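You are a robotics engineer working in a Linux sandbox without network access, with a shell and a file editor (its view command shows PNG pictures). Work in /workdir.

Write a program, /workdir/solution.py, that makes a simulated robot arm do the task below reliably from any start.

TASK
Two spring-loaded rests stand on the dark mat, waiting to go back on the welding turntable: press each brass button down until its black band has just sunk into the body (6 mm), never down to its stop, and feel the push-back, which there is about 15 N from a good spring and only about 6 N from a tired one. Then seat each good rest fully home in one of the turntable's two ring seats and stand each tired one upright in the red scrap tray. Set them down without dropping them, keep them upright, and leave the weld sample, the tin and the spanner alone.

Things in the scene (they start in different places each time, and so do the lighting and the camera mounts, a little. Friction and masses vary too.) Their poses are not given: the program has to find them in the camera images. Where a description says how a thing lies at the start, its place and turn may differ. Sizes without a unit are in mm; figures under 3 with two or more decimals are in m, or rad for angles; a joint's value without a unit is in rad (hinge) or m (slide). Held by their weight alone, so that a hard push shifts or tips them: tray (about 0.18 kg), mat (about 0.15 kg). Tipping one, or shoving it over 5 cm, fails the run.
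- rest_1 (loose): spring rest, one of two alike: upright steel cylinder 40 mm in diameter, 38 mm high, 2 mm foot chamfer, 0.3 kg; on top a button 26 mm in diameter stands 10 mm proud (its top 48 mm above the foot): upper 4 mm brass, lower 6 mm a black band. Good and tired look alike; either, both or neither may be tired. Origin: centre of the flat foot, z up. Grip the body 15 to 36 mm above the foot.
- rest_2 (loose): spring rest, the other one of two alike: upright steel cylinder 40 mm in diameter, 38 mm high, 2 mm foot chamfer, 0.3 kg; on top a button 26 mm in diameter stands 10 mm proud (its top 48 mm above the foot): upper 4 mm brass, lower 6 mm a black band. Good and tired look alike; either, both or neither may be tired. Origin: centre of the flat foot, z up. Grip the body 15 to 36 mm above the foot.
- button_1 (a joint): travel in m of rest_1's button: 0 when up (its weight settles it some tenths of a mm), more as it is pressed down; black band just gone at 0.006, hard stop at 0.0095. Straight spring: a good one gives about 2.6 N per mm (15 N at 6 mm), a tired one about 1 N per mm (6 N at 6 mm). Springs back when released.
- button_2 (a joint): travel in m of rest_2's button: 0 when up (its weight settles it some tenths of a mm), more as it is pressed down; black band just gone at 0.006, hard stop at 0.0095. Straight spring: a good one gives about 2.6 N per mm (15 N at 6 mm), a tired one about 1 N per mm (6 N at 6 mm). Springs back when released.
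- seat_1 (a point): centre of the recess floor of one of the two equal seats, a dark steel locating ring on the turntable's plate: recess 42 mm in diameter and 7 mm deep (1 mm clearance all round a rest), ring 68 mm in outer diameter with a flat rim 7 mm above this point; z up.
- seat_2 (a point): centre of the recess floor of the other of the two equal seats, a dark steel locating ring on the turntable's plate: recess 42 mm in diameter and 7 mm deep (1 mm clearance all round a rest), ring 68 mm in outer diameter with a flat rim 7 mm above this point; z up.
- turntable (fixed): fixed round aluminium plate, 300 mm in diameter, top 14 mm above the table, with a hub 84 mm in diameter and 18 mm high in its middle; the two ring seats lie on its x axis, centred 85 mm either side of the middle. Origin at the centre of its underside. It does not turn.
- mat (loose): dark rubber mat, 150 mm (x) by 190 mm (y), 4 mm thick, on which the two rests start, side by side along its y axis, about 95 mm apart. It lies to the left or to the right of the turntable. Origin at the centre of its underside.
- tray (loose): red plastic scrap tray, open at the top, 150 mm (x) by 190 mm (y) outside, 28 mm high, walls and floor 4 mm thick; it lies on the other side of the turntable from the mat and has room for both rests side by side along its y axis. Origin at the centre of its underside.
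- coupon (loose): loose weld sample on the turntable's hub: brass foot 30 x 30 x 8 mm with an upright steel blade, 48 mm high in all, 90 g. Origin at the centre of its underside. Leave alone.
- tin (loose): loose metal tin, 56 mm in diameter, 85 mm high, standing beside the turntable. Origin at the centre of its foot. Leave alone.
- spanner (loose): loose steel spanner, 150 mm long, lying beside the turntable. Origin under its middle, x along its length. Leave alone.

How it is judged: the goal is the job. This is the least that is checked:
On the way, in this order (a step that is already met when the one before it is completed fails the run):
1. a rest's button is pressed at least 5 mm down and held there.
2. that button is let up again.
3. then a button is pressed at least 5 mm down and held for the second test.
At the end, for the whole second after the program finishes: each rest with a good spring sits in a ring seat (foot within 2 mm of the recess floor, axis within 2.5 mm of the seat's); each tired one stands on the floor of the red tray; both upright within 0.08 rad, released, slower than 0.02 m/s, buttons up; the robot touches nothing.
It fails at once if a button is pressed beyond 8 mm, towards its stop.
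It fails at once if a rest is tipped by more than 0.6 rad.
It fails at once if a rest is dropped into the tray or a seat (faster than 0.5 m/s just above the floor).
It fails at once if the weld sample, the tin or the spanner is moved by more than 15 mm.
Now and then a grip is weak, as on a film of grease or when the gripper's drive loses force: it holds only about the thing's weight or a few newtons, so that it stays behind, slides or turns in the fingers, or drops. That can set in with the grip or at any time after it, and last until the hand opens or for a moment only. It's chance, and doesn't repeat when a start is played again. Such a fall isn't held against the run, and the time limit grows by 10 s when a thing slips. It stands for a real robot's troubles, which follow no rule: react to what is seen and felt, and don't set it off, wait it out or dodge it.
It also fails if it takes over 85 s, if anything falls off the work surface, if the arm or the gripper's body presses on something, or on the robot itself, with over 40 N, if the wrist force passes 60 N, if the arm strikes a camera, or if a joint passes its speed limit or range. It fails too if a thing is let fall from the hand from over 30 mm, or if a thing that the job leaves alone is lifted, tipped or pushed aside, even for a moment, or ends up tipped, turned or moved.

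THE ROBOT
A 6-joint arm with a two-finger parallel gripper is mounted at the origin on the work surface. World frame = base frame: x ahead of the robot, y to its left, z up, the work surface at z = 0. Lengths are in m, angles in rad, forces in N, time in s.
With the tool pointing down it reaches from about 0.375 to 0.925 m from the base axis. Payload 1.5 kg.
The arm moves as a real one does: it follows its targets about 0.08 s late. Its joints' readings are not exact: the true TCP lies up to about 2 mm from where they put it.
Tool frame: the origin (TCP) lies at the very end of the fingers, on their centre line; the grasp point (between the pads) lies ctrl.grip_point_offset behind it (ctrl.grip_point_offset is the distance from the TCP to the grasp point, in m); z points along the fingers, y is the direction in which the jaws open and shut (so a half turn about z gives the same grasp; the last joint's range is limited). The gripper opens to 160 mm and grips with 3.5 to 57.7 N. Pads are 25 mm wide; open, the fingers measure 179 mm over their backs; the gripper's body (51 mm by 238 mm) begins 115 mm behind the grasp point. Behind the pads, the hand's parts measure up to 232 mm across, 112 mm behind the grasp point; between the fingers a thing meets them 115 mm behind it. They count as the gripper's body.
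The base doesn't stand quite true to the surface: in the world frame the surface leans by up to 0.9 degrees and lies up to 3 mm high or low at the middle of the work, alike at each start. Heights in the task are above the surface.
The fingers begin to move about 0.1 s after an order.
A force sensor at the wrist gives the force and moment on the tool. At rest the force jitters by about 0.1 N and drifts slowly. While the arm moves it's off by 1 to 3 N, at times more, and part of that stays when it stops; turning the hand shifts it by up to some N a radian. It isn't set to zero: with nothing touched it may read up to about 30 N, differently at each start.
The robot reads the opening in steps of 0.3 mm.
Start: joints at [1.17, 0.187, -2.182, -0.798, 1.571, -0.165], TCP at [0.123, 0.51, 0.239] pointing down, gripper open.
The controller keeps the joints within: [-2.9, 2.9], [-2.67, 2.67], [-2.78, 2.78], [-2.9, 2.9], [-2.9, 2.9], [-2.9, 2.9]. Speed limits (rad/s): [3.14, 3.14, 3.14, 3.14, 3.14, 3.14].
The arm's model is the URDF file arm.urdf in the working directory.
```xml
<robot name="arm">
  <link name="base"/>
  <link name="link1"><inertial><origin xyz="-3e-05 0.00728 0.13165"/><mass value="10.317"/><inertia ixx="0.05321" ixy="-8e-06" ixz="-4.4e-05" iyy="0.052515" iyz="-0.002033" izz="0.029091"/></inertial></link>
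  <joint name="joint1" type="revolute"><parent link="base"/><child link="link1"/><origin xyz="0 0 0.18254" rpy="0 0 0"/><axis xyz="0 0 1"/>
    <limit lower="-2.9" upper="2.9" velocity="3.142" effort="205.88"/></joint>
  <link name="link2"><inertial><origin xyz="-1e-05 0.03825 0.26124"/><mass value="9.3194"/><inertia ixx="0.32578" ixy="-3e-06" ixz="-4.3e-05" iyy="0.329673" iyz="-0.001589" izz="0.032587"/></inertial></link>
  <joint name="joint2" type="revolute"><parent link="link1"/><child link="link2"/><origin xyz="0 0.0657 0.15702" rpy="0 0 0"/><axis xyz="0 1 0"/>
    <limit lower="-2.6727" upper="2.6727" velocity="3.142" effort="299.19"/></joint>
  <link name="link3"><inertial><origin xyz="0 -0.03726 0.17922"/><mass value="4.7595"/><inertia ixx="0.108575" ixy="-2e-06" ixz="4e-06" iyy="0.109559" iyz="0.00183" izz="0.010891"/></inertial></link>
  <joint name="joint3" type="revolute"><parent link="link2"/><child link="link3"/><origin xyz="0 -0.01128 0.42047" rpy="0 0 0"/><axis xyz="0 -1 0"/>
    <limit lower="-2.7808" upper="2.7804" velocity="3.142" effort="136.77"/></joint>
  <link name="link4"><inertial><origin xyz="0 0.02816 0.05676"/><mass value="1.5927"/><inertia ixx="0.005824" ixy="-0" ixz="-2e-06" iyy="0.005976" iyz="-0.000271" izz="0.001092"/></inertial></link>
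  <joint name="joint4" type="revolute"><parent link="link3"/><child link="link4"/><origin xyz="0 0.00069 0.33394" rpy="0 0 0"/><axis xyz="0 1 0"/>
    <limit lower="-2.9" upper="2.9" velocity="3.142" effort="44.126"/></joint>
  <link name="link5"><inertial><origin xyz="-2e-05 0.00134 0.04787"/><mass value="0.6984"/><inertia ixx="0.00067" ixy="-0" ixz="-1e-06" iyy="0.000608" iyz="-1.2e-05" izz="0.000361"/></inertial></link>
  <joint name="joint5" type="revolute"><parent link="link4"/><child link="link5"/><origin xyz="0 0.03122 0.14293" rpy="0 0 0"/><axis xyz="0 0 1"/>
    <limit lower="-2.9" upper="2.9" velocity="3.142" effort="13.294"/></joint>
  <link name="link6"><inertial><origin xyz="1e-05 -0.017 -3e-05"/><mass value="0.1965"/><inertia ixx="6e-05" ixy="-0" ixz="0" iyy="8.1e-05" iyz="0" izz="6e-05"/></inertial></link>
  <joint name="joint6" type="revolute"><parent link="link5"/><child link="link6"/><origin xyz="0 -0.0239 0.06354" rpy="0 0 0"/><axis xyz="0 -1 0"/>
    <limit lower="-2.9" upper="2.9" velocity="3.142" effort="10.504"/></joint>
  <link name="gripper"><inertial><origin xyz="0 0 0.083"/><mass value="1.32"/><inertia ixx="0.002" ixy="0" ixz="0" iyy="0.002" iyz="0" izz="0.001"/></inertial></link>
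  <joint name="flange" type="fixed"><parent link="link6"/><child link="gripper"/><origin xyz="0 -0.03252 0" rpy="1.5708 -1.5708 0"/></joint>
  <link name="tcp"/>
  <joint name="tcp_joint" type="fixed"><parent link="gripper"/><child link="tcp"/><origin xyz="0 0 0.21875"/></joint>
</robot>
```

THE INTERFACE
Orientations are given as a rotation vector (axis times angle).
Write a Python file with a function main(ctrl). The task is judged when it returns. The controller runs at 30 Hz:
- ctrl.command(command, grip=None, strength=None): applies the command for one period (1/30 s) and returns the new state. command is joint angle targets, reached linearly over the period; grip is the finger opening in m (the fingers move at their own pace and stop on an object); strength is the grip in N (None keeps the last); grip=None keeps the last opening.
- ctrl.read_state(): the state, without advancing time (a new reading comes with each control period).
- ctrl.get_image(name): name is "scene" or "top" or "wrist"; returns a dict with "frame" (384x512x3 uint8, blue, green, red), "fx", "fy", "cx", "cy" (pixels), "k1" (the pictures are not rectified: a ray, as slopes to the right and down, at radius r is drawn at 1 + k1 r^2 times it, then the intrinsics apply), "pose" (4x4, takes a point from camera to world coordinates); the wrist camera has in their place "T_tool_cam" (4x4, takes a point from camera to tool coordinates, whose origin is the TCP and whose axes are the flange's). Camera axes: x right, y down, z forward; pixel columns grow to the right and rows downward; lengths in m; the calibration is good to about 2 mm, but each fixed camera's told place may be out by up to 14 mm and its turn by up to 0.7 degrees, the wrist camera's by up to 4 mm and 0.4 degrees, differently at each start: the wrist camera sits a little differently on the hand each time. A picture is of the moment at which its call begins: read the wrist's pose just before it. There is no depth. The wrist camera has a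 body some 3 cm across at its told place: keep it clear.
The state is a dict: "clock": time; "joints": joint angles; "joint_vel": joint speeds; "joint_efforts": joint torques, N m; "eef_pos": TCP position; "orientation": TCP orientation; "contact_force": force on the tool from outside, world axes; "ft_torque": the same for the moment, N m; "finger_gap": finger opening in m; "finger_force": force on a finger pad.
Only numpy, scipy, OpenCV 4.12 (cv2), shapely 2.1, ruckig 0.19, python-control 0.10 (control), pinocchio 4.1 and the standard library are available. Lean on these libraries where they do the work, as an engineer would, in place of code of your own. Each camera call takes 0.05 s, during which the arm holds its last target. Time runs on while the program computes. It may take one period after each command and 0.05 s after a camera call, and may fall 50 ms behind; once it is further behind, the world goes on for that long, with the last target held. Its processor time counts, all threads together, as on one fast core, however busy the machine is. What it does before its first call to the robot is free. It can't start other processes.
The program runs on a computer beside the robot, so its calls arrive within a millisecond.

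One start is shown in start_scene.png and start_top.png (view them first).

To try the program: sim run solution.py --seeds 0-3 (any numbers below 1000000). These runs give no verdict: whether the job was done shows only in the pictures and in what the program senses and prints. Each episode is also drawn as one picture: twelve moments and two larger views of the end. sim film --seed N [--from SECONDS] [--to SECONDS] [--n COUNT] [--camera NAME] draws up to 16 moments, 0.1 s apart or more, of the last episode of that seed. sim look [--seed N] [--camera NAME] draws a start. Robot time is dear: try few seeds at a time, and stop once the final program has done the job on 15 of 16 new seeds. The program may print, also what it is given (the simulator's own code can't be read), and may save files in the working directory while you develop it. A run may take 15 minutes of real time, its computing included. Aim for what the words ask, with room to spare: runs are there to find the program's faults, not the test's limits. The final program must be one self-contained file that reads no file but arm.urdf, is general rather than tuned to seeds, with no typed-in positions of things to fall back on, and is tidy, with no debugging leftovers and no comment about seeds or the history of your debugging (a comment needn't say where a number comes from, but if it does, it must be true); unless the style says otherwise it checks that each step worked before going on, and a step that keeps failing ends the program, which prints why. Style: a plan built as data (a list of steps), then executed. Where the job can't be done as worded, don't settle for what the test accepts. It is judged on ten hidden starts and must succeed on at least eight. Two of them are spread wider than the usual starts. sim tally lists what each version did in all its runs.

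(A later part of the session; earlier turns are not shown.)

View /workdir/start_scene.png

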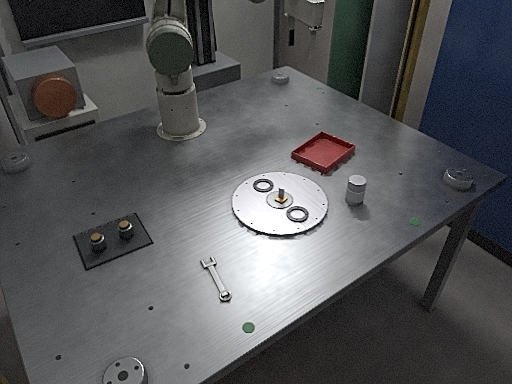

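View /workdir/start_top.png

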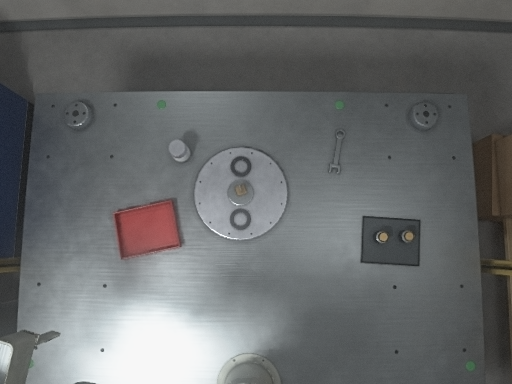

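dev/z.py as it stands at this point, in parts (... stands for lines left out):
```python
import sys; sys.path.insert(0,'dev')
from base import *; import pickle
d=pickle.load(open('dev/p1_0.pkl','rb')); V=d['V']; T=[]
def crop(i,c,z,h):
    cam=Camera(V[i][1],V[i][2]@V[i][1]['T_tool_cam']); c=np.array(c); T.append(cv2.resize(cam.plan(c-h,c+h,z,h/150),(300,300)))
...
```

```bash
cd /workdir; cat > solution.py <<'E'
"""Test two spring rests, seat the good ones on the turntable and scrap the tired ones.

The top camera finds everything roughly.  The wrist camera then measures the seats and the
buttons from several sides, which also calibrates its own mount.  Pressing and setting down are
guided by the wrist force.  `build_plan` lists the steps and `execute` runs them.

Lengths are in m.  A hand pose is (x, y, z, yaw) of the TCP, with the tool pointing down.
"""
import os
from dataclasses import dataclass, field
from functools import partial
from itertools import combinations
from typing import Callable

import cv2
import numpy as np
import pinocchio as pin
import shapely
from ruckig import ControlInterface, InputParameter, OutputParameter, Result, Ruckig
from scipy.optimize import least_squares, minimize
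from scipy.sparse.csgraph import shortest_path
from shapely.ops import nearest_points

# The things; heights are above the work surface unless they say otherwise.
REST_RADIUS = 0.020
REST_HEIGHT = 0.048             # foot to button top
MAT_TOP = 0.004
PLATE_RADIUS, PLATE_TOP = 0.150, 0.014
HUB_RADIUS, HUB_TOP, COUPON_TOP = 0.042, 0.032, 0.080
RING_RADIUS, RECESS_RADIUS, RECESS_DEPTH = 0.034, 0.021, 0.007
SEAT_SPACING, REST_SPACING = 0.170, 0.095
TRAY_SIZE, TRAY_TOP, TRAY_FLOOR = (0.150, 0.190), 0.028, 0.004
TIN_RADIUS, TIN_TOP = 0.028, 0.085

# The spring test.
PRESS_DEPTH = 0.006
PRESS_FORCE_LIMIT = 21.0        # N
GOOD_FORCE, TIRED_FORCE = 15.0, 6.0

# The robot.
PERIOD = 1 / 30
REACH = (0.375, 0.925)
JOINT_SPEED = 2.2               # rad/s
HAND_RADIUS = 0.033             # of the fingers around a held rest
WIDE_GAP, REST_GAP = 0.160, 0.066
GRIP_STRENGTH = 45.0            # N
GRIP_HEIGHT = 0.024             # grasp point above the foot
TRAVEL_HEIGHT = 0.125           # TCP; clears the tin and the weld sample
CARRY_HEIGHT = 0.052            # foot; a rest that slips out lands clear of the fingers
UP = np.array([0.0, 0.0, 1.0])


class StepFailed(Exception):
    """A step did not have the effect it should have had."""


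def require(condition, complaint):
    if not condition:
        raise StepFailed(complaint)


def heading(vector):
    return np.arctan2(vector[1], vector[0])


def distance(a, b):
    """Horizontal distance between two points."""
    return np.hypot(a[0] - b[0], a[1] - b[1])


def disc(centre, radius):
    return shapely.Point(centre[:2]).buffer(radius, quad_segs=6)


def hand_rotation(yaw):
    c, s = np.cos(yaw), np.sin(yaw)
    return np.array([[c, s, 0.0], [s, -c, 0.0], [0.0, 0.0, -1.0]])


# ---------------------------------------------------------------------------------- vision

class View:
    """A picture and the camera that took it."""

    def __init__(self, shot, pose):
        self.shot, self.pose, self.frame = shot, np.asarray(pose), shot["frame"]

    def project(self, points):
        shot = self.shot
        local = (points - self.pose[:3, 3]) @ self.pose[:3, :3]
        slope = local[..., :2] / local[..., 2:]
        slope = slope * (1 + shot["k1"] * (slope ** 2).sum(-1, keepdims=True))
        return slope * [shot["fx"], shot["fy"]] + [shot["cx"], shot["cy"]]

    def sample(self, image, points):
        pixels = self.project(points).astype(np.float32)
        return cv2.remap(image, pixels, None, cv2.INTER_CUBIC, borderMode=cv2.BORDER_REPLICATE)


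def level_grid(centre, half_width, pitch):
    """A square horizontal grid of points; sampling a picture on it gives a plan view."""
    count = round(half_width / pitch)
    x, y = np.meshgrid(*[np.arange(-count, count + 1) * pitch] * 2)
    return np.dstack([x, y, np.zeros_like(x)]) + centre


def radii(grid, centre):
    return np.hypot(grid[..., 0] - centre[0], grid[..., 1] - centre[1])


def yellowness(frame):
    blue, green, red = cv2.split(frame.astype(np.float32))
    return np.maximum(np.minimum(red, green) - blue, 0) / 30


def darkness(frame):
    return -np.log(cv2.cvtColor(frame, cv2.COLOR_BGR2GRAY).astype(np.float32) + 10) / 0.3


@dataclass(frozen=True)
class Shape:
    """A level disc or ring that stands out in one colour channel."""
    channel: Callable
    outer: float
    inner: float
    wall: float                 # how far down its side looks like its top


BUTTON = Shape(yellowness, outer=0.0127, inner=0.0, wall=0.002)
RING = Shape(darkness, outer=RING_RADIUS, inner=RECESS_RADIUS, wall=RECESS_DEPTH)
MATCH_FLOOR = 0.55


def match_map(view, shape, grid):
    """How well the shape matches at each grid point, up to 1; faint matches are marked down."""
    pitch = grid[0, 1, 0] - grid[0, 0, 0]
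    radius = radii(level_grid(np.zeros(3), shape.outer + 0.007, pitch), (0, 0))
    template = ((radius >= shape.inner) & (radius <= shape.outer)).astype(np.float32)
    plan = view.sample(shape.channel(view.frame), grid)
    likeness = cv2.matchTemplate(plan, template, cv2.TM_CCOEFF_NORMED)
    contrast = cv2.matchTemplate(plan, template, cv2.TM_CCOEFF) / (template.var() * template.size)
    return np.pad(likeness * np.clip(contrast / 0.5, 0, 1), len(template) // 2)


def fit_outline(view, shape, centre):
    """Refine the centre of a shape's top face by fitting its silhouette to the picture's edges.

    Edge strength saturates, so that shadows and glints cannot outvote the rest of the outline.
    """
    image = shape.channel(view.frame)
    angles = np.linspace(0, 2 * np.pi, 90, endpoint=False)
    spokes = np.column_stack([np.cos(angles), np.sin(angles), np.zeros_like(angles)])
    to_eye = view.pose[:3, 3] - centre
    parallax = shape.wall / (to_eye[2] + shape.wall)
    rim, across = [], []
    for radius, side, widest in ((shape.outer, 1, np.maximum), (shape.inner, -1, np.minimum)):
        if radius:
            wall_foot = radius * (1 - parallax) + parallax * (spokes @ to_eye)
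            rim.append(spokes * widest(radius, wall_foot)[:, None])
            across.append(spokes * side * 0.0006)
    rim, across = np.vstack(rim), np.vstack(across)

    def misfit(trials):
        """For rows of (x shift, y shift, growth in radius)."""
        trials = np.atleast_2d(trials)[:, None]
        points = centre + trials * [1, 1, 0] + rim * (1 + trials[..., 2:] / shape.outer)
        step = view.sample(image, points - across) - view.sample(image, points + across)
        return -np.tanh(step).mean(axis=1)

    trials = level_grid(np.zeros(3), 0.0035, 0.0005).reshape(-1, 3)
    start = trials[misfit(trials).argmin()]
    simplex = start + np.vstack([np.zeros(3), 0.0004 * np.eye(3)])
    best = minimize(lambda trial: misfit(trial)[0], start, method="Nelder-Mead",
                    options={"initial_simplex": simplex, "xatol": 3e-5, "fatol": 1.0})
    return centre + best.x * [1, 1, 0]


def spot(view, shape, guess, reach, ignore=()):
    """The centre of the shape within `reach` of a guess, at the guess's height, or None."""
    grid = level_grid(guess, reach + shape.outer + 0.008, 0.001)
    score = match_map(view, shape, grid) * (radii(grid, guess) <= reach)
    for other in ignore:
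        score *= radii(grid, other) > 0.032
    if score.max() < MATCH_FLOOR:
        return None
    return fit_outline(view, shape, grid.reshape(-1, 3)[score.argmax()])


def work_area(height):
    """A grid over the space in front of the robot, and which of its points can be reached."""
    grid = level_grid(np.array([REACH[1] / 2, 0.0, height]), 0.75, 0.003)
    radius = radii(grid, (0, 0))
    return grid, (radius > REACH[0] - 0.05) & (radius < REACH[1]) & (grid[..., 0] > 0)


def find_pair(view, shape, height, spacing, tolerance, ignore=()):
    """The two best matches of a shape that lie about `spacing` apart."""
    grid, reachable = work_area(height)
    score = match_map(view, shape, grid) * reachable
    for other in ignore:
        score *= radii(grid, other) > PLATE_RADIUS
    peaks = (score == cv2.dilate(score, np.ones((11, 11)))) & (score > 0.8 * MATCH_FLOOR)
    pairs = [(a + b, p, q) for (a, p), (b, q) in combinations(zip(score[peaks], grid[peaks]), 2)
             if abs(distance(p, q) - spacing) < tolerance]
    require(pairs, f"no two matches about {spacing * 1000:.0f} mm apart in the top view")
    return max(pairs, key=lambda pair: pair[0])[1:]


def find_tray(view, grid, allowed=True):
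    """The outline of the tray's rim."""
    hue, saturation, value = cv2.split(cv2.cvtColor(view.sample(view.frame, grid),
                                                    cv2.COLOR_BGR2HSV))
    red = ((hue < 7) | (hue > 168)) & (saturation > 60) & (value > 35) & allowed
    red = cv2.morphologyEx(red.astype(np.uint8), cv2.MORPH_OPEN, np.ones((3, 3)))
    contours, _ = cv2.findContours(red, cv2.RETR_EXTERNAL, cv2.CHAIN_APPROX_SIMPLE)
    require(contours, "nothing red in view")
    columns, rows = max(contours, key=cv2.contourArea)[:, 0].T
    box = cv2.minAreaRect(grid[rows, columns, :2].astype(np.float32))
    require(np.allclose(sorted(box[1]), TRAY_SIZE, atol=0.025), "the red patch is not the tray")
    return shapely.Polygon(cv2.boxPoints(box))


def find_tin(view, hub, rests):
    """The best circle of the size of the tin's lid beside the turntable."""
    pitch = 0.002
    grid = level_grid(np.array([*hub[:2], TIN_TOP]), 0.45, pitch)
    plan = cv2.GaussianBlur(view.sample(darkness(view.frame), grid), (0, 0), 1.0)
    dy, dx = np.gradient(plan)
    weight = 1 / (dx ** 2 + dy ** 2 + 0.03 ** 2)
    offsets = level_grid(np.zeros(3), TIN_RADIUS + 0.004, pitch)
    angle = 2 * np.arctan2(offsets[..., 1], offsets[..., 0])
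    on_rim = abs(radii(offsets, (0, 0)) - TIN_RADIUS) < pitch
    # Edge directions are compared at twice their angle, so that their sign does not matter.
    score = (cv2.filter2D((dx ** 2 - dy ** 2) * weight, -1, np.cos(angle) * on_rim)
             + cv2.filter2D(2 * dx * dy * weight, -1, np.sin(angle) * on_rim))
    score *= (radii(grid, hub) > PLATE_RADIUS) & (radii(grid, hub) < 0.42)
    for rest in rests:
        score *= radii(grid, rest) > REST_RADIUS + TIN_RADIUS
    return grid.reshape(-1, 3)[score.argmax()]


@dataclass(eq=False)
class Landmark:
    """The centre of a button's top or of a ring's rim, and what is known about it."""
    shape: Shape
    point: np.ndarray
    height_doubt: float = 0.010
    sightings: list = field(default_factory=list)       # (shot, tool pose, pixel)


class WristCamera:
    """Measures landmarks, and from the same pictures the error of its own mount."""
    MOUNT_DOUBT = np.array([0.0025] * 3 + [0.005] * 3)  # m, rad
    PIXEL_DOUBT = 0.3

    def __init__(self, arm):
        self.arm = arm
        self.mount_error = np.zeros(6)

    @staticmethod
    def _view(shot, tool, mount_error):
        return View(shot, tool @ shot["T_tool_cam"] @ pin.exp6(mount_error).homogeneous)

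    def look(self):
        """Take a picture once the arm is still; returns the view and the tool's pose."""
        self.arm.settle()
        tool = self.arm.tool_pose()
        return self._view(self.arm.ctrl.get_image("wrist"), tool, self.mount_error), tool

    def sight(self, landmarks, reach, ignore=()):
        view, tool = self.look()
        for mark in landmarks:
            point = spot(view, mark.shape, mark.point, reach, ignore)
            if point is not None:
                mark.point[:2] = point[:2]
                mark.sightings.append((view.shot, tool, view.project(point)))

    def triangulate(self, landmarks, calibrate):
        """Bundle-adjust the landmarks, and the mount too if `calibrate` is set."""
        require(all(len(mark.sightings) >= 2 for mark in landmarks), "not seen from two sides")
        start = np.array([mark.point for mark in landmarks])
        height_doubt = np.array([mark.height_doubt for mark in landmarks])

        def unpack(x):
            return x[:start.size].reshape(-1, 3), x[start.size:] if calibrate else self.mount_error

        def pixel_errors(points, mount_error):
            return np.array([self._view(shot, tool, mount_error).project(point) - pixel
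                             for mark, point in zip(landmarks, points)
                             for shot, tool, pixel in mark.sightings])

        def residuals(x):
            points, mount_error = unpack(x)
            return np.r_[pixel_errors(points, mount_error).ravel() / self.PIXEL_DOUBT,
                         (points - start)[:, 2] / height_doubt, mount_error / self.MOUNT_DOUBT]

        first = np.r_[start.ravel(), self.mount_error if calibrate else []]
        fit = least_squares(residuals, first, x_scale=0.001, loss="soft_l1", f_scale=1.5,
                            ftol=1e-4, max_nfev=30)
        points, mount_error = unpack(fit.x)
        require(np.median(abs(pixel_errors(points, mount_error))) < 1.5, "the views disagree")
        self.mount_error = mount_error
        for mark, point in zip(landmarks, points):
            mark.point = point


# ---------------------------------------------------------------------------------- motion

class Arm:
    """Moves the hand along smooth paths and reads its senses."""

    def __init__(self, ctrl):
        urdf = os.path.join(os.path.dirname(os.path.abspath(__file__)), "arm.urdf")
        self.model = pin.buildModelFromUrdf(urdf if os.path.exists(urdf) else "arm.urdf")
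        self.data = self.model.createData()
        self.tcp = self.model.getFrameId("tcp")
        self.ctrl = ctrl
        self.state = ctrl.read_state()
        self.joints = np.array(self.state["joints"])
        tool = self.tool_pose()
        self.goal = np.r_[tool[:3, 3], heading(tool[:3, 0])]
        self.opening = WIDE_GAP

    @property
    def position(self):
        return np.array(self.state["eef_pos"])

    @property
    def force(self):
        return np.array(self.state["contact_force"])

    @property
    def gap(self):
        return self.state["finger_gap"]

    def _forward(self, joints):
        pin.framesForwardKinematics(self.model, self.data, joints)
        return self.data.oMf[self.tcp].homogeneous

    def _inverse(self, pose, joints):
        rotation = hand_rotation(pose[3])
        for _ in range(20):
            tool = self._forward(joints)
            error = np.r_[pose[:3] - tool[:3, 3], pin.log3(rotation @ tool[:3, :3].T)]
            if abs(error).max() < 1e-6:
                require(np.all(abs(joints) < self.model.upperPositionLimit - 0.03),
                        "a joint would leave its range")
                return joints
            jacobian = pin.computeFrameJacobian(self.model, self.data, joints, self.tcp,
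                                                pin.LOCAL_WORLD_ALIGNED)
            joints = joints + np.linalg.solve(jacobian, error)
        raise StepFailed("the place is out of reach")

    def tool_pose(self):
        return self._forward(np.array(self.ctrl.read_state()["joints"]))

    def step(self, pose=None):
        """One control period, towards a new pose or holding the last."""
        if pose is not None:
            self.joints = self._inverse(pose, self.joints)
            self.goal = np.array(pose)
        self.state = self.ctrl.command(self.joints, grip=self.opening, strength=GRIP_STRENGTH)

    def nudge(self, shift):
        self.step(self.goal + [*shift, 0.0])

    def hold_until(self, condition, timeout):
        for _ in range(round(timeout / PERIOD)):
            self.step()
            if condition():
                return True
        return False

    def settle(self):
        for _ in range(4):
            self.step()
        self.hold_until(lambda: abs(np.array(self.state["joint_vel"])).max() < 0.008, 0.4)

    def mean_force(self, duration=0.15):
        readings = []
        for _ in range(round(duration / PERIOD)):
            self.step()
            readings.append(self.force)
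        return np.mean(readings, axis=0)

    def set_gap(self, gap):
        self.opening = gap
        require(self.hold_until(lambda: abs(self.gap - gap) < 0.003, 2.0),
                "the fingers did not reach their opening")

    def follow(self, poses, speed, acceleration, alarm=None):
        """Move through the poses.  Brakes and returns False if `alarm` goes off on the way."""
        poses = np.vstack([self.goal, poses])
        joints = [self.joints]
        for pose in poses[1:]:
            joints.append(self._inverse(pose, joints[-1]))
        # A stretch counts as longer where a joint would otherwise turn too fast.
        stretches = np.maximum(np.linalg.norm(np.diff(poses[:, :3], axis=0), axis=1),
                               abs(np.diff(joints, axis=0)).max(axis=1) * speed / JOINT_SPEED)
        along = np.r_[0.0, np.cumsum(stretches + 1e-9)]
        timing, now, following = Ruckig(1, PERIOD), InputParameter(1), OutputParameter(1)
        now.current_position, now.target_position = [0.0], [along[-1]]
        now.max_velocity, now.max_acceleration = [speed], [acceleration]
        now.max_jerk = [8 * acceleration]
        alarmed, result = False, Result.Working
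        while result == Result.Working:
            result = timing.update(now, following)
            following.pass_to_input(now)
            self.step([np.interp(following.new_position[0], along, axis) for axis in poses.T])
            if alarm and not alarmed and alarm():
                alarmed = True
                now.control_interface = ControlInterface.Velocity
                now.max_acceleration, now.max_jerk = [2.5], [40.0]
        return not alarmed

    def move(self, point, speed=0.25, acceleration=1.5, alarm=None):
        """Move in a straight line without turning."""
        poses = np.linspace(self.goal, [*point, self.goal[3]], 6)[1:]
        return self.follow(poses, speed, acceleration, alarm)

    def move_to_height(self, z, **options):
        return self.move([*self.goal[:2], z], **options)

    def swing(self, point, yaw):
        """Move on an arc about the base, turning the hand on the way."""
        ends = [[distance(p, (0, 0)), heading(p), p[2], p[3]] for p in (self.goal, [*point, yaw])]
        radius, bearing, z, yaws = np.linspace(*ends, 31)[1:].T
        self.follow(np.column_stack([radius * np.cos(bearing), radius * np.sin(bearing), z, yaws]),
                    speed=0.6, acceleration=2.0)

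    def centre_on(self, point):
        """Take out the horizontal error that joint friction leaves after a move."""
        self.settle()
        for _ in range(20):
            error = point[:2] - self.position[:2]
            if np.linalg.norm(error) < 0.00025:
                break
            self.nudge([*(0.12 * error), 0.0])

    def give_way(self, force, sink_speed):
        """One period of sinking while yielding to a sideways force."""
        sideways = np.linalg.norm(force[:2])
        yielding = np.clip(1.2e-5 * (sideways - 1.0), 0.0, 1e-4)
        self.nudge([*(force[:2] * yielding / max(sideways, 1.0)), -sink_speed * PERIOD])


def plan_route(start, end, keep_out):
    """The shortest horizontal route that stays outside the (centre, radius) circles."""
    circles = [(centre, min(radius, 0.97 * distance(centre, start), 0.97 * distance(centre, end)))
               for centre, radius in keep_out]
    blocked = shapely.union_all([disc(centre, radius) for centre, radius in circles])
    shapely.prepare(blocked)
    nodes = np.vstack([start[:2], end[:2],
                       *[disc(centre, 1.02 * radius).exterior.coords[1:]
                         for centre, radius in circles]])
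    i, j = np.triu_indices(len(nodes), 1)
    free = ~shapely.intersects(blocked, shapely.linestrings(np.stack([nodes[i], nodes[j]], 1)))
    lengths = np.zeros((len(nodes), len(nodes)))
    lengths[i, j] = (np.linalg.norm(nodes[i] - nodes[j], axis=1) + 1e-6) * free
    _, onward = shortest_path(lengths, directed=False, indices=1, return_predecessors=True)
    require(onward[0] >= 0, "no free route")
    route = [0]
    while route[-1] != 1:
        route.append(onward[route[-1]])
    return shapely.LineString(nodes[route])


def fit_spring(heights, forces):
    """The height at which a spring was met, from a record of pressing down on it."""
    heights, forces = np.array(heights), np.array(forces) - np.mean(forces)
    candidates = np.arange(heights.min() + 0.0003, heights.max(), 0.00005)
    squeeze = np.maximum(candidates[:, None] - heights, 0)
    squeeze -= squeeze.mean(axis=1, keepdims=True)
    return candidates[np.argmax(squeeze @ forces / np.linalg.norm(squeeze, axis=1))]


# ---------------------------------------------------------------------------------- the job

@dataclass(eq=False)
class Rest:
    name: str
    button: Landmark = None
    good: bool = None
    place: np.ndarray = None    # where its foot belongs
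    placed: bool = False


@dataclass
class Grasp:
    """How a rest sat in the hand when it was gripped, in tool coordinates."""
    button: np.ndarray
    foot: np.ndarray
    gap: float


class Job:
    """What is known about the scene, and the actions that the plan is made of."""

    def __init__(self, ctrl):
        self.arm = Arm(ctrl)
        self.camera = WristCamera(self.arm)
        self.rests = [Rest("first rest"), Rest("second rest")]
        self.seats, self.tray, self.tin, self.grasp = [], None, None, None
        self.surface_plane = np.zeros(3)                # z = a x + b y + c

    # ---- the map

    @property
    def hub(self):
        return np.mean([seat.point for seat in self.seats], axis=0)

    @property
    def buttons(self):
        return [rest.button for rest in self.rests]

    def other_button(self, rest):
        return next(other.button.point for other in self.rests if other is not rest)

    def above(self, point, height):
        """The point at a height above the work surface."""
        return np.array([*point[:2], self.surface_plane @ [*point[:2], 1.0] + height])

    def floor_height(self, point):
        if self.tray.contains(shapely.Point(point[:2])):
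            return TRAY_FLOOR
        return PLATE_TOP if distance(point, self.hub) < PLATE_RADIUS else 0.0

    def obstacles(self, rest):
        """Outlines and heights of the things around a rest."""
        other = self.other_button(rest)
        return [(disc(self.hub, HUB_RADIUS), COUPON_TOP),
                (disc(self.tin, TIN_RADIUS + 0.015), TIN_TOP),
                (disc(other, REST_RADIUS), self.floor_height(other) + REST_HEIGHT),
                (self.tray.exterior, TRAY_TOP),
                (disc(self.hub, PLATE_RADIUS).exterior, PLATE_TOP),
                *[(disc(seat.point, RING_RADIUS), PLATE_TOP + RECESS_DEPTH) for seat in self.seats]]

    def roomy_yaw(self, rest, point):
        """The least turn of the hand that leaves the open fingers room around a point."""
        fingertips = self.floor_height(point) + GRIP_HEIGHT - self.arm.ctrl.grip_point_offset
        tall = shapely.union_all([shape for shape, top in self.obstacles(rest)
                                  if top > fingertips - 0.004])

        def merit(yaw):
            jaw = hand_rotation(yaw)[:2, 1] * (REST_GAP / 2 + 0.005)
            room = tall.distance(shapely.MultiPoint([point[:2] + jaw, point[:2] - jaw]))
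            return min(room, 0.042) - 0.001 * abs(yaw - self.arm.goal[3])

        return max(heading(point) + np.linspace(-np.pi / 2, np.pi / 2, 19), key=merit)

    def nearest_flat_place(self, rest, point):
        edges = shapely.union_all([shape.buffer(0.050 if top >= TRAY_TOP else 0.028)
                                   for shape, top in self.obstacles(rest)])
        flat = disc((0, 0), REACH[1] - 0.05) - disc((0, 0), REACH[0] + 0.01) - edges
        place = nearest_points(flat, shapely.Point(point[:2]))[0].coords[0]
        return self.above(place, self.floor_height(place))

    def update_map(self):
        """Adjust seats, buttons and camera mount together, then fit the work surface to them."""
        marks = self.seats + self.buttons
        self.camera.triangulate(marks, calibrate=True)
        points = np.array([mark.point for mark in marks])
        heights = [PLATE_TOP + RECESS_DEPTH] * 2 + [MAT_TOP + REST_HEIGHT] * 2
        prefer_level = 0.05 * np.eye(2, 3)
        self.surface_plane = np.linalg.lstsq(
            np.vstack([np.column_stack([points[:, :2], np.ones(4)]), prefer_level]),
            np.r_[points[:, 2] - heights, 0.0, 0.0], rcond=None)[0]

    # ---- looking

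    def rise(self):
        top = self.above(self.arm.goal, TRAVEL_HEIGHT)[2]
        if self.arm.goal[2] < top - 0.015:
            self.arm.move_to_height(top, speed=0.4, acceleration=2.0)

    def fly_to(self, point, yaw):
        self.rise()
        self.arm.swing(self.above(point, TRAVEL_HEIGHT), yaw)

    def find_things(self):
        self.arm.step()
        shot = self.arm.ctrl.get_image("top")
        view = View(shot, shot["pose"])
        self.seats = [Landmark(RING, point) for point in
                      find_pair(view, RING, PLATE_TOP + RECESS_DEPTH, SEAT_SPACING, 0.012)]
        buttons = find_pair(view, BUTTON, MAT_TOP + REST_HEIGHT, REST_SPACING, 0.055, [self.hub])
        nearest_first = sorted(buttons, key=lambda point: distance(point, self.hub))
        for rest, point in zip(self.rests, nearest_first):
            rest.button = Landmark(BUTTON, point)
        self.tray = find_tray(view, *work_area(TRAY_TOP))
        self.tin = find_tin(view, self.hub, buttons)

    def measure_tray(self):
        centre = self.tray.centroid.coords[0]
        self.arm.swing(self.above(centre, 0.18), heading(centre))
        view, _ = self.camera.look()
        self.tray = find_tray(view, level_grid(self.above(centre, TRAY_TOP), 0.18, 0.0015))

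    def look_around(self, landmarks, first_reach):
        """Sight the landmarks with the hand turned three ways above them."""
        centre = np.mean([mark.point for mark in landmarks], axis=0)
        yaws = heading(centre) + np.array([-1.3, 0.0, 1.3])
        if self.arm.goal[3] > heading(centre):
            yaws = yaws[::-1]
        for mark in landmarks:
            mark.sightings.clear()
        for yaw in yaws:
            self.fly_to(centre, yaw)
            self.camera.sight(landmarks, first_reach)

    def measure_seats(self):
        rough_hub = self.hub
        self.look_around(self.seats, 0.050)
        self.camera.triangulate(self.seats, calibrate=True)
        require(abs(distance(*[seat.point for seat in self.seats]) - SEAT_SPACING) < 0.004,
                "the rings found are not the right distance apart")
        top_camera_error = (self.hub - rough_hub) * [1, 1, 0]
        for point in [self.tin, *[button.point for button in self.buttons]]:
            point += top_camera_error

    def measure_rests(self):
        self.look_around(self.buttons, 0.035)
        require(distance(*[button.point for button in self.buttons]) > 2 * REST_RADIUS,
                "only one rest is in view")
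        self.update_map()

    def locate(self, rest):
        """Measure a rest anew from two sides near where it was last, and see if it is in place."""
        last = rest.button.point
        button = Landmark(BUTTON, self.above(last, self.floor_height(last) + REST_HEIGHT))
        ignore = [self.hub, self.other_button(rest)]
        self.fly_to(last, self.arm.goal[3])
        self.camera.sight([button], 0.12, ignore)
        turn = np.copysign(1.4, heading(last) - self.arm.goal[3])
        self.fly_to(button.point, self.arm.goal[3] + turn)
        self.camera.sight([button], 0.03 if button.sightings else 0.12, ignore)
        rest.button.point = button.point
        require(len(button.sightings) == 2, "its button is not to be seen; it may have toppled")
        self.camera.triangulate([button], calibrate=False)
        rest.button = button
        foot = button.point - REST_HEIGHT * self.surface_normal()
        if rest.good:
            rest.placed = distance(foot, rest.place) < 0.0025 and foot[2] - rest.place[2] < 0.003
        else:
            rest.placed = (self.tray.buffer(-0.024).contains(shapely.Point(foot[:2]))
                           and abs(foot[2] - self.above(foot, TRAY_FLOOR)[2]) < 0.008)

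    def surface_normal(self):
        return UP - [*self.surface_plane[:2], 0.0]

    # ---- testing a spring

    def test_spring(self, rest):
        """Press the button with the shut fingertips, hold it down and feel the push-back."""
        arm, top = self.arm, rest.button.point.copy()
        arm.opening = 0.0
        arm.swing(top + 0.022 * UP, heading(top))
        arm.set_gap(0.0)
        arm.move(top + (0.003 + min(4 * rest.button.height_doubt, 0.005)) * UP, speed=0.06)
        arm.centre_on(top)
        try:
            free = arm.mean_force()
            touch = self.press(top[2], free)
            push_back = arm.mean_force(1.0)[2] - free[2]
            depth = touch - arm.position[2]
            arm.move_to_height(touch + 0.002, speed=0.02)
        finally:
            arm.move_to_height(top[2] + 0.022)
        print(f"{rest.name}: {push_back:.1f} N at {depth * 1000:.1f} mm")
        require(abs(depth - PRESS_DEPTH) < 0.0006, "the button was not held at its test depth")
        require(0.5 * TIRED_FORCE < push_back < 1.4 * GOOD_FORCE, "that is not a spring's force")
        rest.good = push_back > (GOOD_FORCE + TIRED_FORCE) / 2
        rest.button.point[2], rest.button.height_doubt = touch, 0.0004
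        self.update_map()

    def press(self, seen_top, free):
        """Sink until the button is down by the test depth; returns the height of first touch."""
        arm = self.arm
        heights, forces, touch = [], [], None
        while True:
            force = arm.force - free
            heights.append(arm.position[2])
            forces.append(force[2])
            require(force[2] < PRESS_FORCE_LIMIT, "the button is too stiff")
            if force[2] > 2.0 and heights[0] - heights[-1] > 0.001:
                touch = fit_spring(heights, forces)
            if touch is None:
                require(arm.goal[2] > seen_top - 0.008, "the button was not felt")
                to_go = PRESS_DEPTH
            else:
                require(arm.goal[2] > touch - PRESS_DEPTH - 0.002, "the button does not yield")
                to_go = heights[-1] - (touch - PRESS_DEPTH)
                if to_go < 0.00005:
                    return touch
            arm.give_way(force, np.clip(4 * to_go, 0.0012, 0.007))

    # ---- moving a rest

    def choose_places(self):
        """Give each rest a seat or a place in the tray; of two, the first gets the farther."""
        corners = np.array(self.tray.exterior.coords)
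        long_side = max(np.diff(corners, axis=0), key=np.linalg.norm)
        in_tray = [self.above(corners[:4].mean(axis=0) + share * long_side, TRAY_FLOOR)
                   for share in (-0.21, 0.21)]
        in_seats = [seat.point - RECESS_DEPTH * UP for seat in self.seats]
        for good, places in ((True, in_seats), (False, in_tray)):
            group = [rest for rest in self.rests if rest.good == good]
            places.sort(key=lambda place: distance(place, self.buttons[0].point))
            for rest, place in zip(reversed(group), places):
                rest.place = place
                print(f"{rest.name}: " + ("good, for a seat" if good else "tired, for the tray"))

    def pick(self, rest):
        arm, button = self.arm, rest.button.point
        arm.opening = REST_GAP
        yaw = self.roomy_yaw(rest, button)
        if distance(arm.goal, button) > 0.15:
            self.fly_to(button, yaw)
        arm.swing(button + 0.022 * UP, yaw)
        arm.set_gap(REST_GAP)
        button = spot(self.camera.look()[0], BUTTON, button, 0.02)
        require(button is not None, "it is no longer where it was")
        rest.button.point = button

        free = arm.force
        grip = button + (GRIP_HEIGHT - arm.ctrl.grip_point_offset - REST_HEIGHT) * UP
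        arm.move([*button[:2], arm.goal[2] - 0.008])
        require(arm.move(grip, speed=0.07, acceleration=0.6,
                         alarm=lambda: arm.force[2] - free[2] > 5.0), "the fingers met something")
        arm.opening = 0.0
        arm.hold_until(lambda: arm.state["finger_force"] > 0.8 * GRIP_STRENGTH, 0.8)
        view, tool = self.camera.look()
        require(abs(arm.gap - 2 * REST_RADIUS) < 0.003, "the fingers did not shut on its body")
        require(arm.state["finger_force"] > 0.5 * GRIP_STRENGTH, "the grip has no force")
        button = spot(view, BUTTON, button, 0.012)
        require(button is not None, "its button is not to be seen in the hand")
        held = tool[:3, :3].T @ (button - tool[:3, 3])
        # The pads square the rest up across the jaws; along them it keeps the surface's lean.
        axis = tool[:3, :3].T @ self.surface_normal() * [1, 0, 1]
        self.grasp = Grasp(held, held - REST_HEIGHT * axis, arm.gap)

        arm.move_to_height(arm.goal[2] + 0.008, speed=0.05, acceleration=0.5)
        self.check_grasp()

    def grip_lost(self):
        return (abs(self.arm.gap - self.grasp.gap) > 0.002
                or self.arm.state["finger_force"] < 0.5 * GRIP_STRENGTH)

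    def sits_as_gripped(self):
        view, tool = self.camera.look()
        expected = tool[:3, :3] @ self.grasp.button + tool[:3, 3]
        seen = spot(view, BUTTON, expected, 0.008)
        return seen is not None and distance(seen, expected) < 0.0012

    def check_grasp(self):
        require(not self.grip_lost(), "the grip gave way")
        require(self.sits_as_gripped(), "it slipped in the fingers")

    def hand_point(self, foot, yaw):
        """Where the TCP is when the held rest's foot is at a point."""
        return foot - hand_rotation(yaw) @ self.grasp.foot

    def haul(self, rest, place, alarm):
        """Take the held rest round the tall things to above a place; False if alarmed."""
        arm, yaw = self.arm, self.roomy_yaw(rest, place)
        end = self.hand_point(place, yaw)
        route = plan_route(arm.goal, end, [
            ((0.0, 0.0), REACH[0]),
            (self.hub, HUB_RADIUS + HAND_RADIUS + 0.008),
            (self.tin, TIN_RADIUS + HAND_RADIUS + 0.030),
            (self.other_button(rest), REST_RADIUS + HAND_RADIUS + 0.015),
            *[(seat.point, RING_RADIUS + REST_RADIUS) for seat in self.seats
              if min(distance(seat.point, place), distance(seat.point, arm.goal)) > RING_RADIUS]])
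        shares = np.linspace(0, 1, 61)[1:]
        points = shapely.get_coordinates(route.interpolate(shares, normalized=True))
        poses = [[*self.above(point, CARRY_HEIGHT + self.grasp.foot[2]), turn] for point, turn
                 in zip(points, arm.goal[3] + shares * (yaw - arm.goal[3]))]
        return arm.follow(poses, speed=0.28, acceleration=0.9, alarm=alarm)

    def lift(self, alarm):
        height = self.above(self.arm.goal, CARRY_HEIGHT + self.grasp.foot[2])[2]
        return self.arm.move_to_height(height, speed=0.12, acceleration=0.7, alarm=alarm)

    def carry(self, rest):
        """Carry the rest to above its place, stopping for a look whenever its weight wavers."""
        arm = self.arm
        require(self.lift(self.grip_lost), "the grip gave way")
        self.check_grasp()
        for _ in range(5):
            loaded, recent = arm.mean_force(0.1), []

            def alarm():
                recent.append(arm.force - loaded)
                change = np.mean(recent[-3:], axis=0)
                return self.grip_lost() or abs(change[2]) > 1.8 or np.linalg.norm(change) > 12.0

            arrived = self.haul(rest, rest.place, alarm)
            self.check_grasp()
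            if arrived:
                return
        raise StepFailed("something keeps catching it")

    def lower(self, place, slow_from, push):
        """Lower the held rest until it presses on something, or is past the place's height.

        The last `slow_from` of the way is taken slowly.  Returns how far above the place the
        foot should be, judging by the hand.
        """
        arm = self.arm
        target = self.hand_point(place, arm.goal[3])
        loaded, gap = arm.mean_force(0.1), arm.gap

        def alarm():
            return arm.gap < gap - 0.004 or arm.force[2] - loaded[2] > push

        if arm.goal[2] > target[2] + slow_from:
            if arm.move(target + slow_from * UP, speed=0.08, acceleration=0.6, alarm=alarm):
                arm.centre_on(target)
        heights = []
        for _ in range(round(6.0 / PERIOD)):
            require(arm.gap > gap - 0.004, "it slid out of the fingers")
            force = arm.force - loaded
            heights.append(arm.position[2] - target[2])
            stalled = len(heights) > 8 and heights[-9] - heights[-1] < 0.0003
            if (stalled and force[2] > 0.6 * push) or heights[-1] < -0.006 + 0.003 * (push > 7):
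                break
            arm.give_way(force, 0.012 * np.clip(1 - force[2] / push, -0.5, 1.0))
        return heights[-1]

    def set_down(self, rest):
        if rest.good:
            height = self.lower(rest.place, slow_from=RECESS_DEPTH + 0.003, push=8.0)
            require(height < 0.0025 or not self.sits_as_gripped(), "it did not go into the seat")
        else:
            height = self.lower(rest.place, slow_from=0.007, push=6.0)
            require(height < 0.008 or not self.sits_as_gripped(), "it met something in the tray")
        self.let_go(rest)

    def let_go(self, rest):
        self.arm.set_gap(REST_GAP)
        if self.grasp:
            rest.button.point = self.arm.goal[:3] + hand_rotation(self.arm.goal[3]) @ self.grasp.button
            self.grasp = None
        self.rise()

    def confirm(self, rest):
        self.locate(rest)
        require(rest.placed, "it is not standing where it should")

    def free_hand(self, rest):
        """After a mishap: stand the rest on a flat place if it is still held, and let go."""
        arm = self.arm

        def empty():
            return arm.gap < REST_RADIUS

        arm.settle()
        if self.grasp and not empty():
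            place = self.nearest_flat_place(rest, arm.goal)
            if distance(place, arm.goal) < 0.004 or (self.lift(empty) and self.haul(rest, place, empty)):
                self.lower(place, slow_from=0.030, push=5.0)
        self.let_go(rest)


# ---------------------------------------------------------------------------------- the plan

@dataclass
class Step:
    """Actions that raise StepFailed if they do not work; `recovery` runs before each new try."""
    name: str
    actions: list
    recovery: list = field(default_factory=list)
    tries: int = 2
    done: Callable = lambda: False


def build_plan(job):
    def on(rest, *actions):
        return [partial(action, rest) for action in actions]

    return [
        Step("find the things", [job.find_things], tries=3),
        Step("measure the tray", [job.measure_tray]),
        Step("measure the seats", [job.measure_seats]),
        Step("measure the rests", [job.measure_rests]),
        *[Step(f"test the {rest.name}", on(rest, job.test_spring), tries=3) for rest in job.rests],
        Step("choose their places", [job.choose_places]),
        *[Step(f"put the {rest.name} away", on(rest, job.pick, job.carry, job.set_down, job.confirm),
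               recovery=on(rest, job.free_hand, job.locate), tries=6,
               done=lambda rest=rest: rest.placed) for rest in job.rests],
    ]


def attempt(step, actions):
    try:
        for action in actions:
            if step.done():
                break
            action()
    except StepFailed as failure:
        print(f"{step.name}: {failure}")
        return False
    return True


def execute(plan):
    for step in plan:
        if not any(attempt(step, (step.recovery if retry else []) + step.actions)
                   for retry in range(step.tries)):
            print(f"Stopped: could not {step.name} in {step.tries} tries.")
            return
    print("Done: both rests are tested and put away.")


def main(ctrl):
    execute(build_plan(Job(ctrl)))
E
cat > dev/coarse.py <<'E'
import sys,glob,pickle,time; sys.path.insert(0,'.')
from solution import *
top=pickle.load(open('dev/p1_0.pkl','rb'))['top']; T=[]
for f in sorted(glob.glob('dev/tops/*.png')):
    sh=dict(top,frame=cv2.imread(f)); v=View(sh,sh['pose']); im=sh['frame'].copy(); t=time.process_time()
    try:
        S=find_pair(v,RING,.021,.17,.012); hub=np.mean(S,0); B=find_pair(v,BUTTON,.052,.095,.055,[hub]); tr=find_tray(v,*work_area(.028)); tin=find_tin(v,hub,B)
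        t=time.process_time()-t
        print(f,'%.2f'%t,[round(float(match_map(v,RING,level_grid(p,.05,.003)).max()),2) for p in S],[round(float(match_map(v,BUTTON,level_grid(p,.03,.003)).max()),2) for p in B],round(distance(*S),3),round(distance(*B),3),round(distance(tin,hub),3),round(tr.area,4))
        for p,c in [(S[0],(0,255,0)),(S[1],(0,255,0)),(B[0],(255,0,0)),(B[1],(255,0,0)),(tin,(0,255,255))]: cv2.circle(im,tuple(int(x) for x in v.project(p)),12,c,1)
        cv2.polylines(im,[np.int32(v.project(np.c_[np.array(tr.exterior.coords),[.028]*5]))],1,(255,255,0))
    except StepFailed as e: print(f,'FAIL',e)
    T.append(im[90:300,70:450])
cv2.imwrite('dev/m.png',np.vstack([np.hstack(T[i:i+6]) for i in range(0,48,6)]))
E
python dev/coarse.py
```

View /workdir/dev/m.png

```text
dev/tops/100.png 0.19 [0.9, 0.91] [0.87, 0.88] 0.169 0.095 0.261 0.0291
dev/tops/101.png 0.16 [0.92, 0.92] [0.85, 0.87] 0.171 0.089 0.328 0.0306
dev/tops/102.png 0.16 [0.91, 0.89] [0.87, 0.88] 0.165 0.108 0.263 0.0282
dev/tops/103.png 0.14 [0.92, 0.9] [0.87, 0.86] 0.17 0.07 0.214 0.0302
dev/tops/104.png 0.15 [0.92, 0.91] [0.88, 0.87] 0.171 0.075 0.35 0.0288
dev/tops/105.png 0.14 [0.9, 0.9] [0.87, 0.87] 0.171 0.079 0.209 0.0305
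dev/tops/106.png 0.13 [0.88, 0.89] [0.87, 0.87] 0.165 0.086 0.317 0.0295
dev/tops/107.png 0.15 [0.91, 0.91] [0.88, 0.88] 0.166 0.083 0.35 0.0276
dev/tops/108.png 0.15 [0.9, 0.91] [0.88, 0.87] 0.172 0.087 0.419 0.0294
dev/tops/109.png 0.14 [0.93, 0.93] [0.88, 0.88] 0.169 0.096 0.398 0.0294
dev/tops/110.png 0.15 [0.92, 0.89] [0.87, 0.86] 0.168 0.085 0.377 0.0287
dev/tops/111.png 0.14 [0.88, 0.9] [0.88, 0.88] 0.168 0.08 0.254 0.0291
dev/tops/112.png 0.14 [0.89, 0.9] [0.87, 0.88] 0.168 0.084 0.253 0.0301
dev/tops/113.png 0.15 [0.9, 0.86] [0.87, 0.87] 0.164 0.078 0.294 0.0285
dev/tops/114.png 0.15 [0.91, 0.88] [0.87, 0.87] 0.173 0.098 0.254 0.0308
dev/tops/115.png 0.14 [0.9, 0.88] [0.87, 0.87] 0.172 0.087 0.304 0.03
dev/tops/116.png 0.13 [0.92, 0.9] [0.83, 0.88] 0.172 0.068 0.39 0.0297
dev/tops/117.png 0.13 [0.88, 0.88] [0.87, 0.87] 0.165 0.082 0.209 0.03
dev/tops/118.png 0.14 [0.89, 0.86] [0.87, 0.87] 0.167 0.115 0.203 0.0283
dev/tops/119.png 0.15 [0.93, 0.91] [0.88, 0.88] 0.172 0.089 0.405 0.0311
dev/tops/120.png 0.14 [0.9, 0.91] [0.87, 0.88] 0.167 0.081 0.263 0.0283
dev/tops/121.png 0.15 [0.89, 0.89] [0.86, 0.87] 0.168 0.123 0.228 0.0308
dev/tops/122.png 0.14 [0.89, 0.89] [0.87, 0.87] 0.166 0.066 0.267 0.0294
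dev/tops/123.png 0.15 [0.89, 0.9] [0.87, 0.87] 0.166 0.1 0.294 0.0292
dev/tops/124.png FAIL the red patch is not the tray
dev/tops/125.png 0.14 [0.91, 0.89] [0.8, 0.85] 0.168 0.093 0.237 0.0274
dev/tops/126.png 0.14 [0.89, 0.91] [0.88, 0.88] 0.167 0.069 0.31 0.0293
dev/tops/127.png 0.13 [0.89, 0.89] [0.88, 0.84] 0.168 0.082 0.369 0.0289
dev/tops/128.png 0.14 [0.92, 0.92] [0.87, 0.88] 0.17 0.096 0.254 0.0292
dev/tops/129.png 0.14 [0.91, 0.88] [0.89, 0.88] 0.168 0.082 0.258 0.0293
dev/tops/130.png 0.14 [0.9, 0.9] [0.88, 0.86] 0.167 0.088 0.364 0.0293
dev/tops/131.png 0.14 [0.92, 0.91] [0.88, 0.87] 0.17 0.067 0.278 0.0305
dev/tops/132.png 0.14 [0.89, 0.9] [0.87, 0.87] 0.167 0.069 0.31 0.0306
dev/tops/133.png 0.14 [0.89, 0.88] [0.88, 0.88] 0.165 0.098 0.348 0.0264
dev/tops/134.png 0.14 [0.9, 0.91] [0.87, 0.87] 0.167 0.089 0.285 0.0286
dev/tops/135.png 0.14 [0.91, 0.9] [0.88, 0.88] 0.169 0.079 0.312 0.0309
dev/tops/136.png 0.14 [0.9, 0.92] [0.86, 0.86] 0.171 0.068 0.416 0.0303
dev/tops/137.png 0.13 [0.9, 0.87] [0.87, 0.88] 0.167 0.087 0.408 0.0285
dev/tops/138.png 0.13 [0.85, 0.86] [0.86, 0.86] 0.168 0.085 0.225 0.0265
dev/tops/139.png 0.14 [0.87, 0.9] [0.88, 0.87] 0.168 0.073 0.25 0.0294
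dev/tops/140.png 0.15 [0.88, 0.91] [0.88, 0.86] 0.169 0.075 0.308 0.0299
dev/tops/141.png 0.15 [0.91, 0.9] [0.88, 0.86] 0.17 0.096 0.279 0.0284
dev/tops/142.png 0.14 [0.92, 0.92] [0.87, 0.87] 0.172 0.083 0.323 0.0299
dev/tops/143.png 0.14 [0.93, 0.93] [0.87, 0.87] 0.171 0.092 0.267 0.0311
dev/tops/144.png 0.14 [0.92, 0.92] [0.87, 0.88] 0.171 0.084 0.285 0.0292
dev/tops/145.png 0.14 [0.9, 0.92] [0.87, 0.88] 0.168 0.069 0.396 0.0301
dev/tops/146.png 0.13 [0.92, 0.91] [0.88, 0.87] 0.169 0.089 0.279 0.0302
dev/tops/147.png 0.13 [0.9, 0.91] [0.88, 0.87] 0.166 0.066 0.41 0.0282
```

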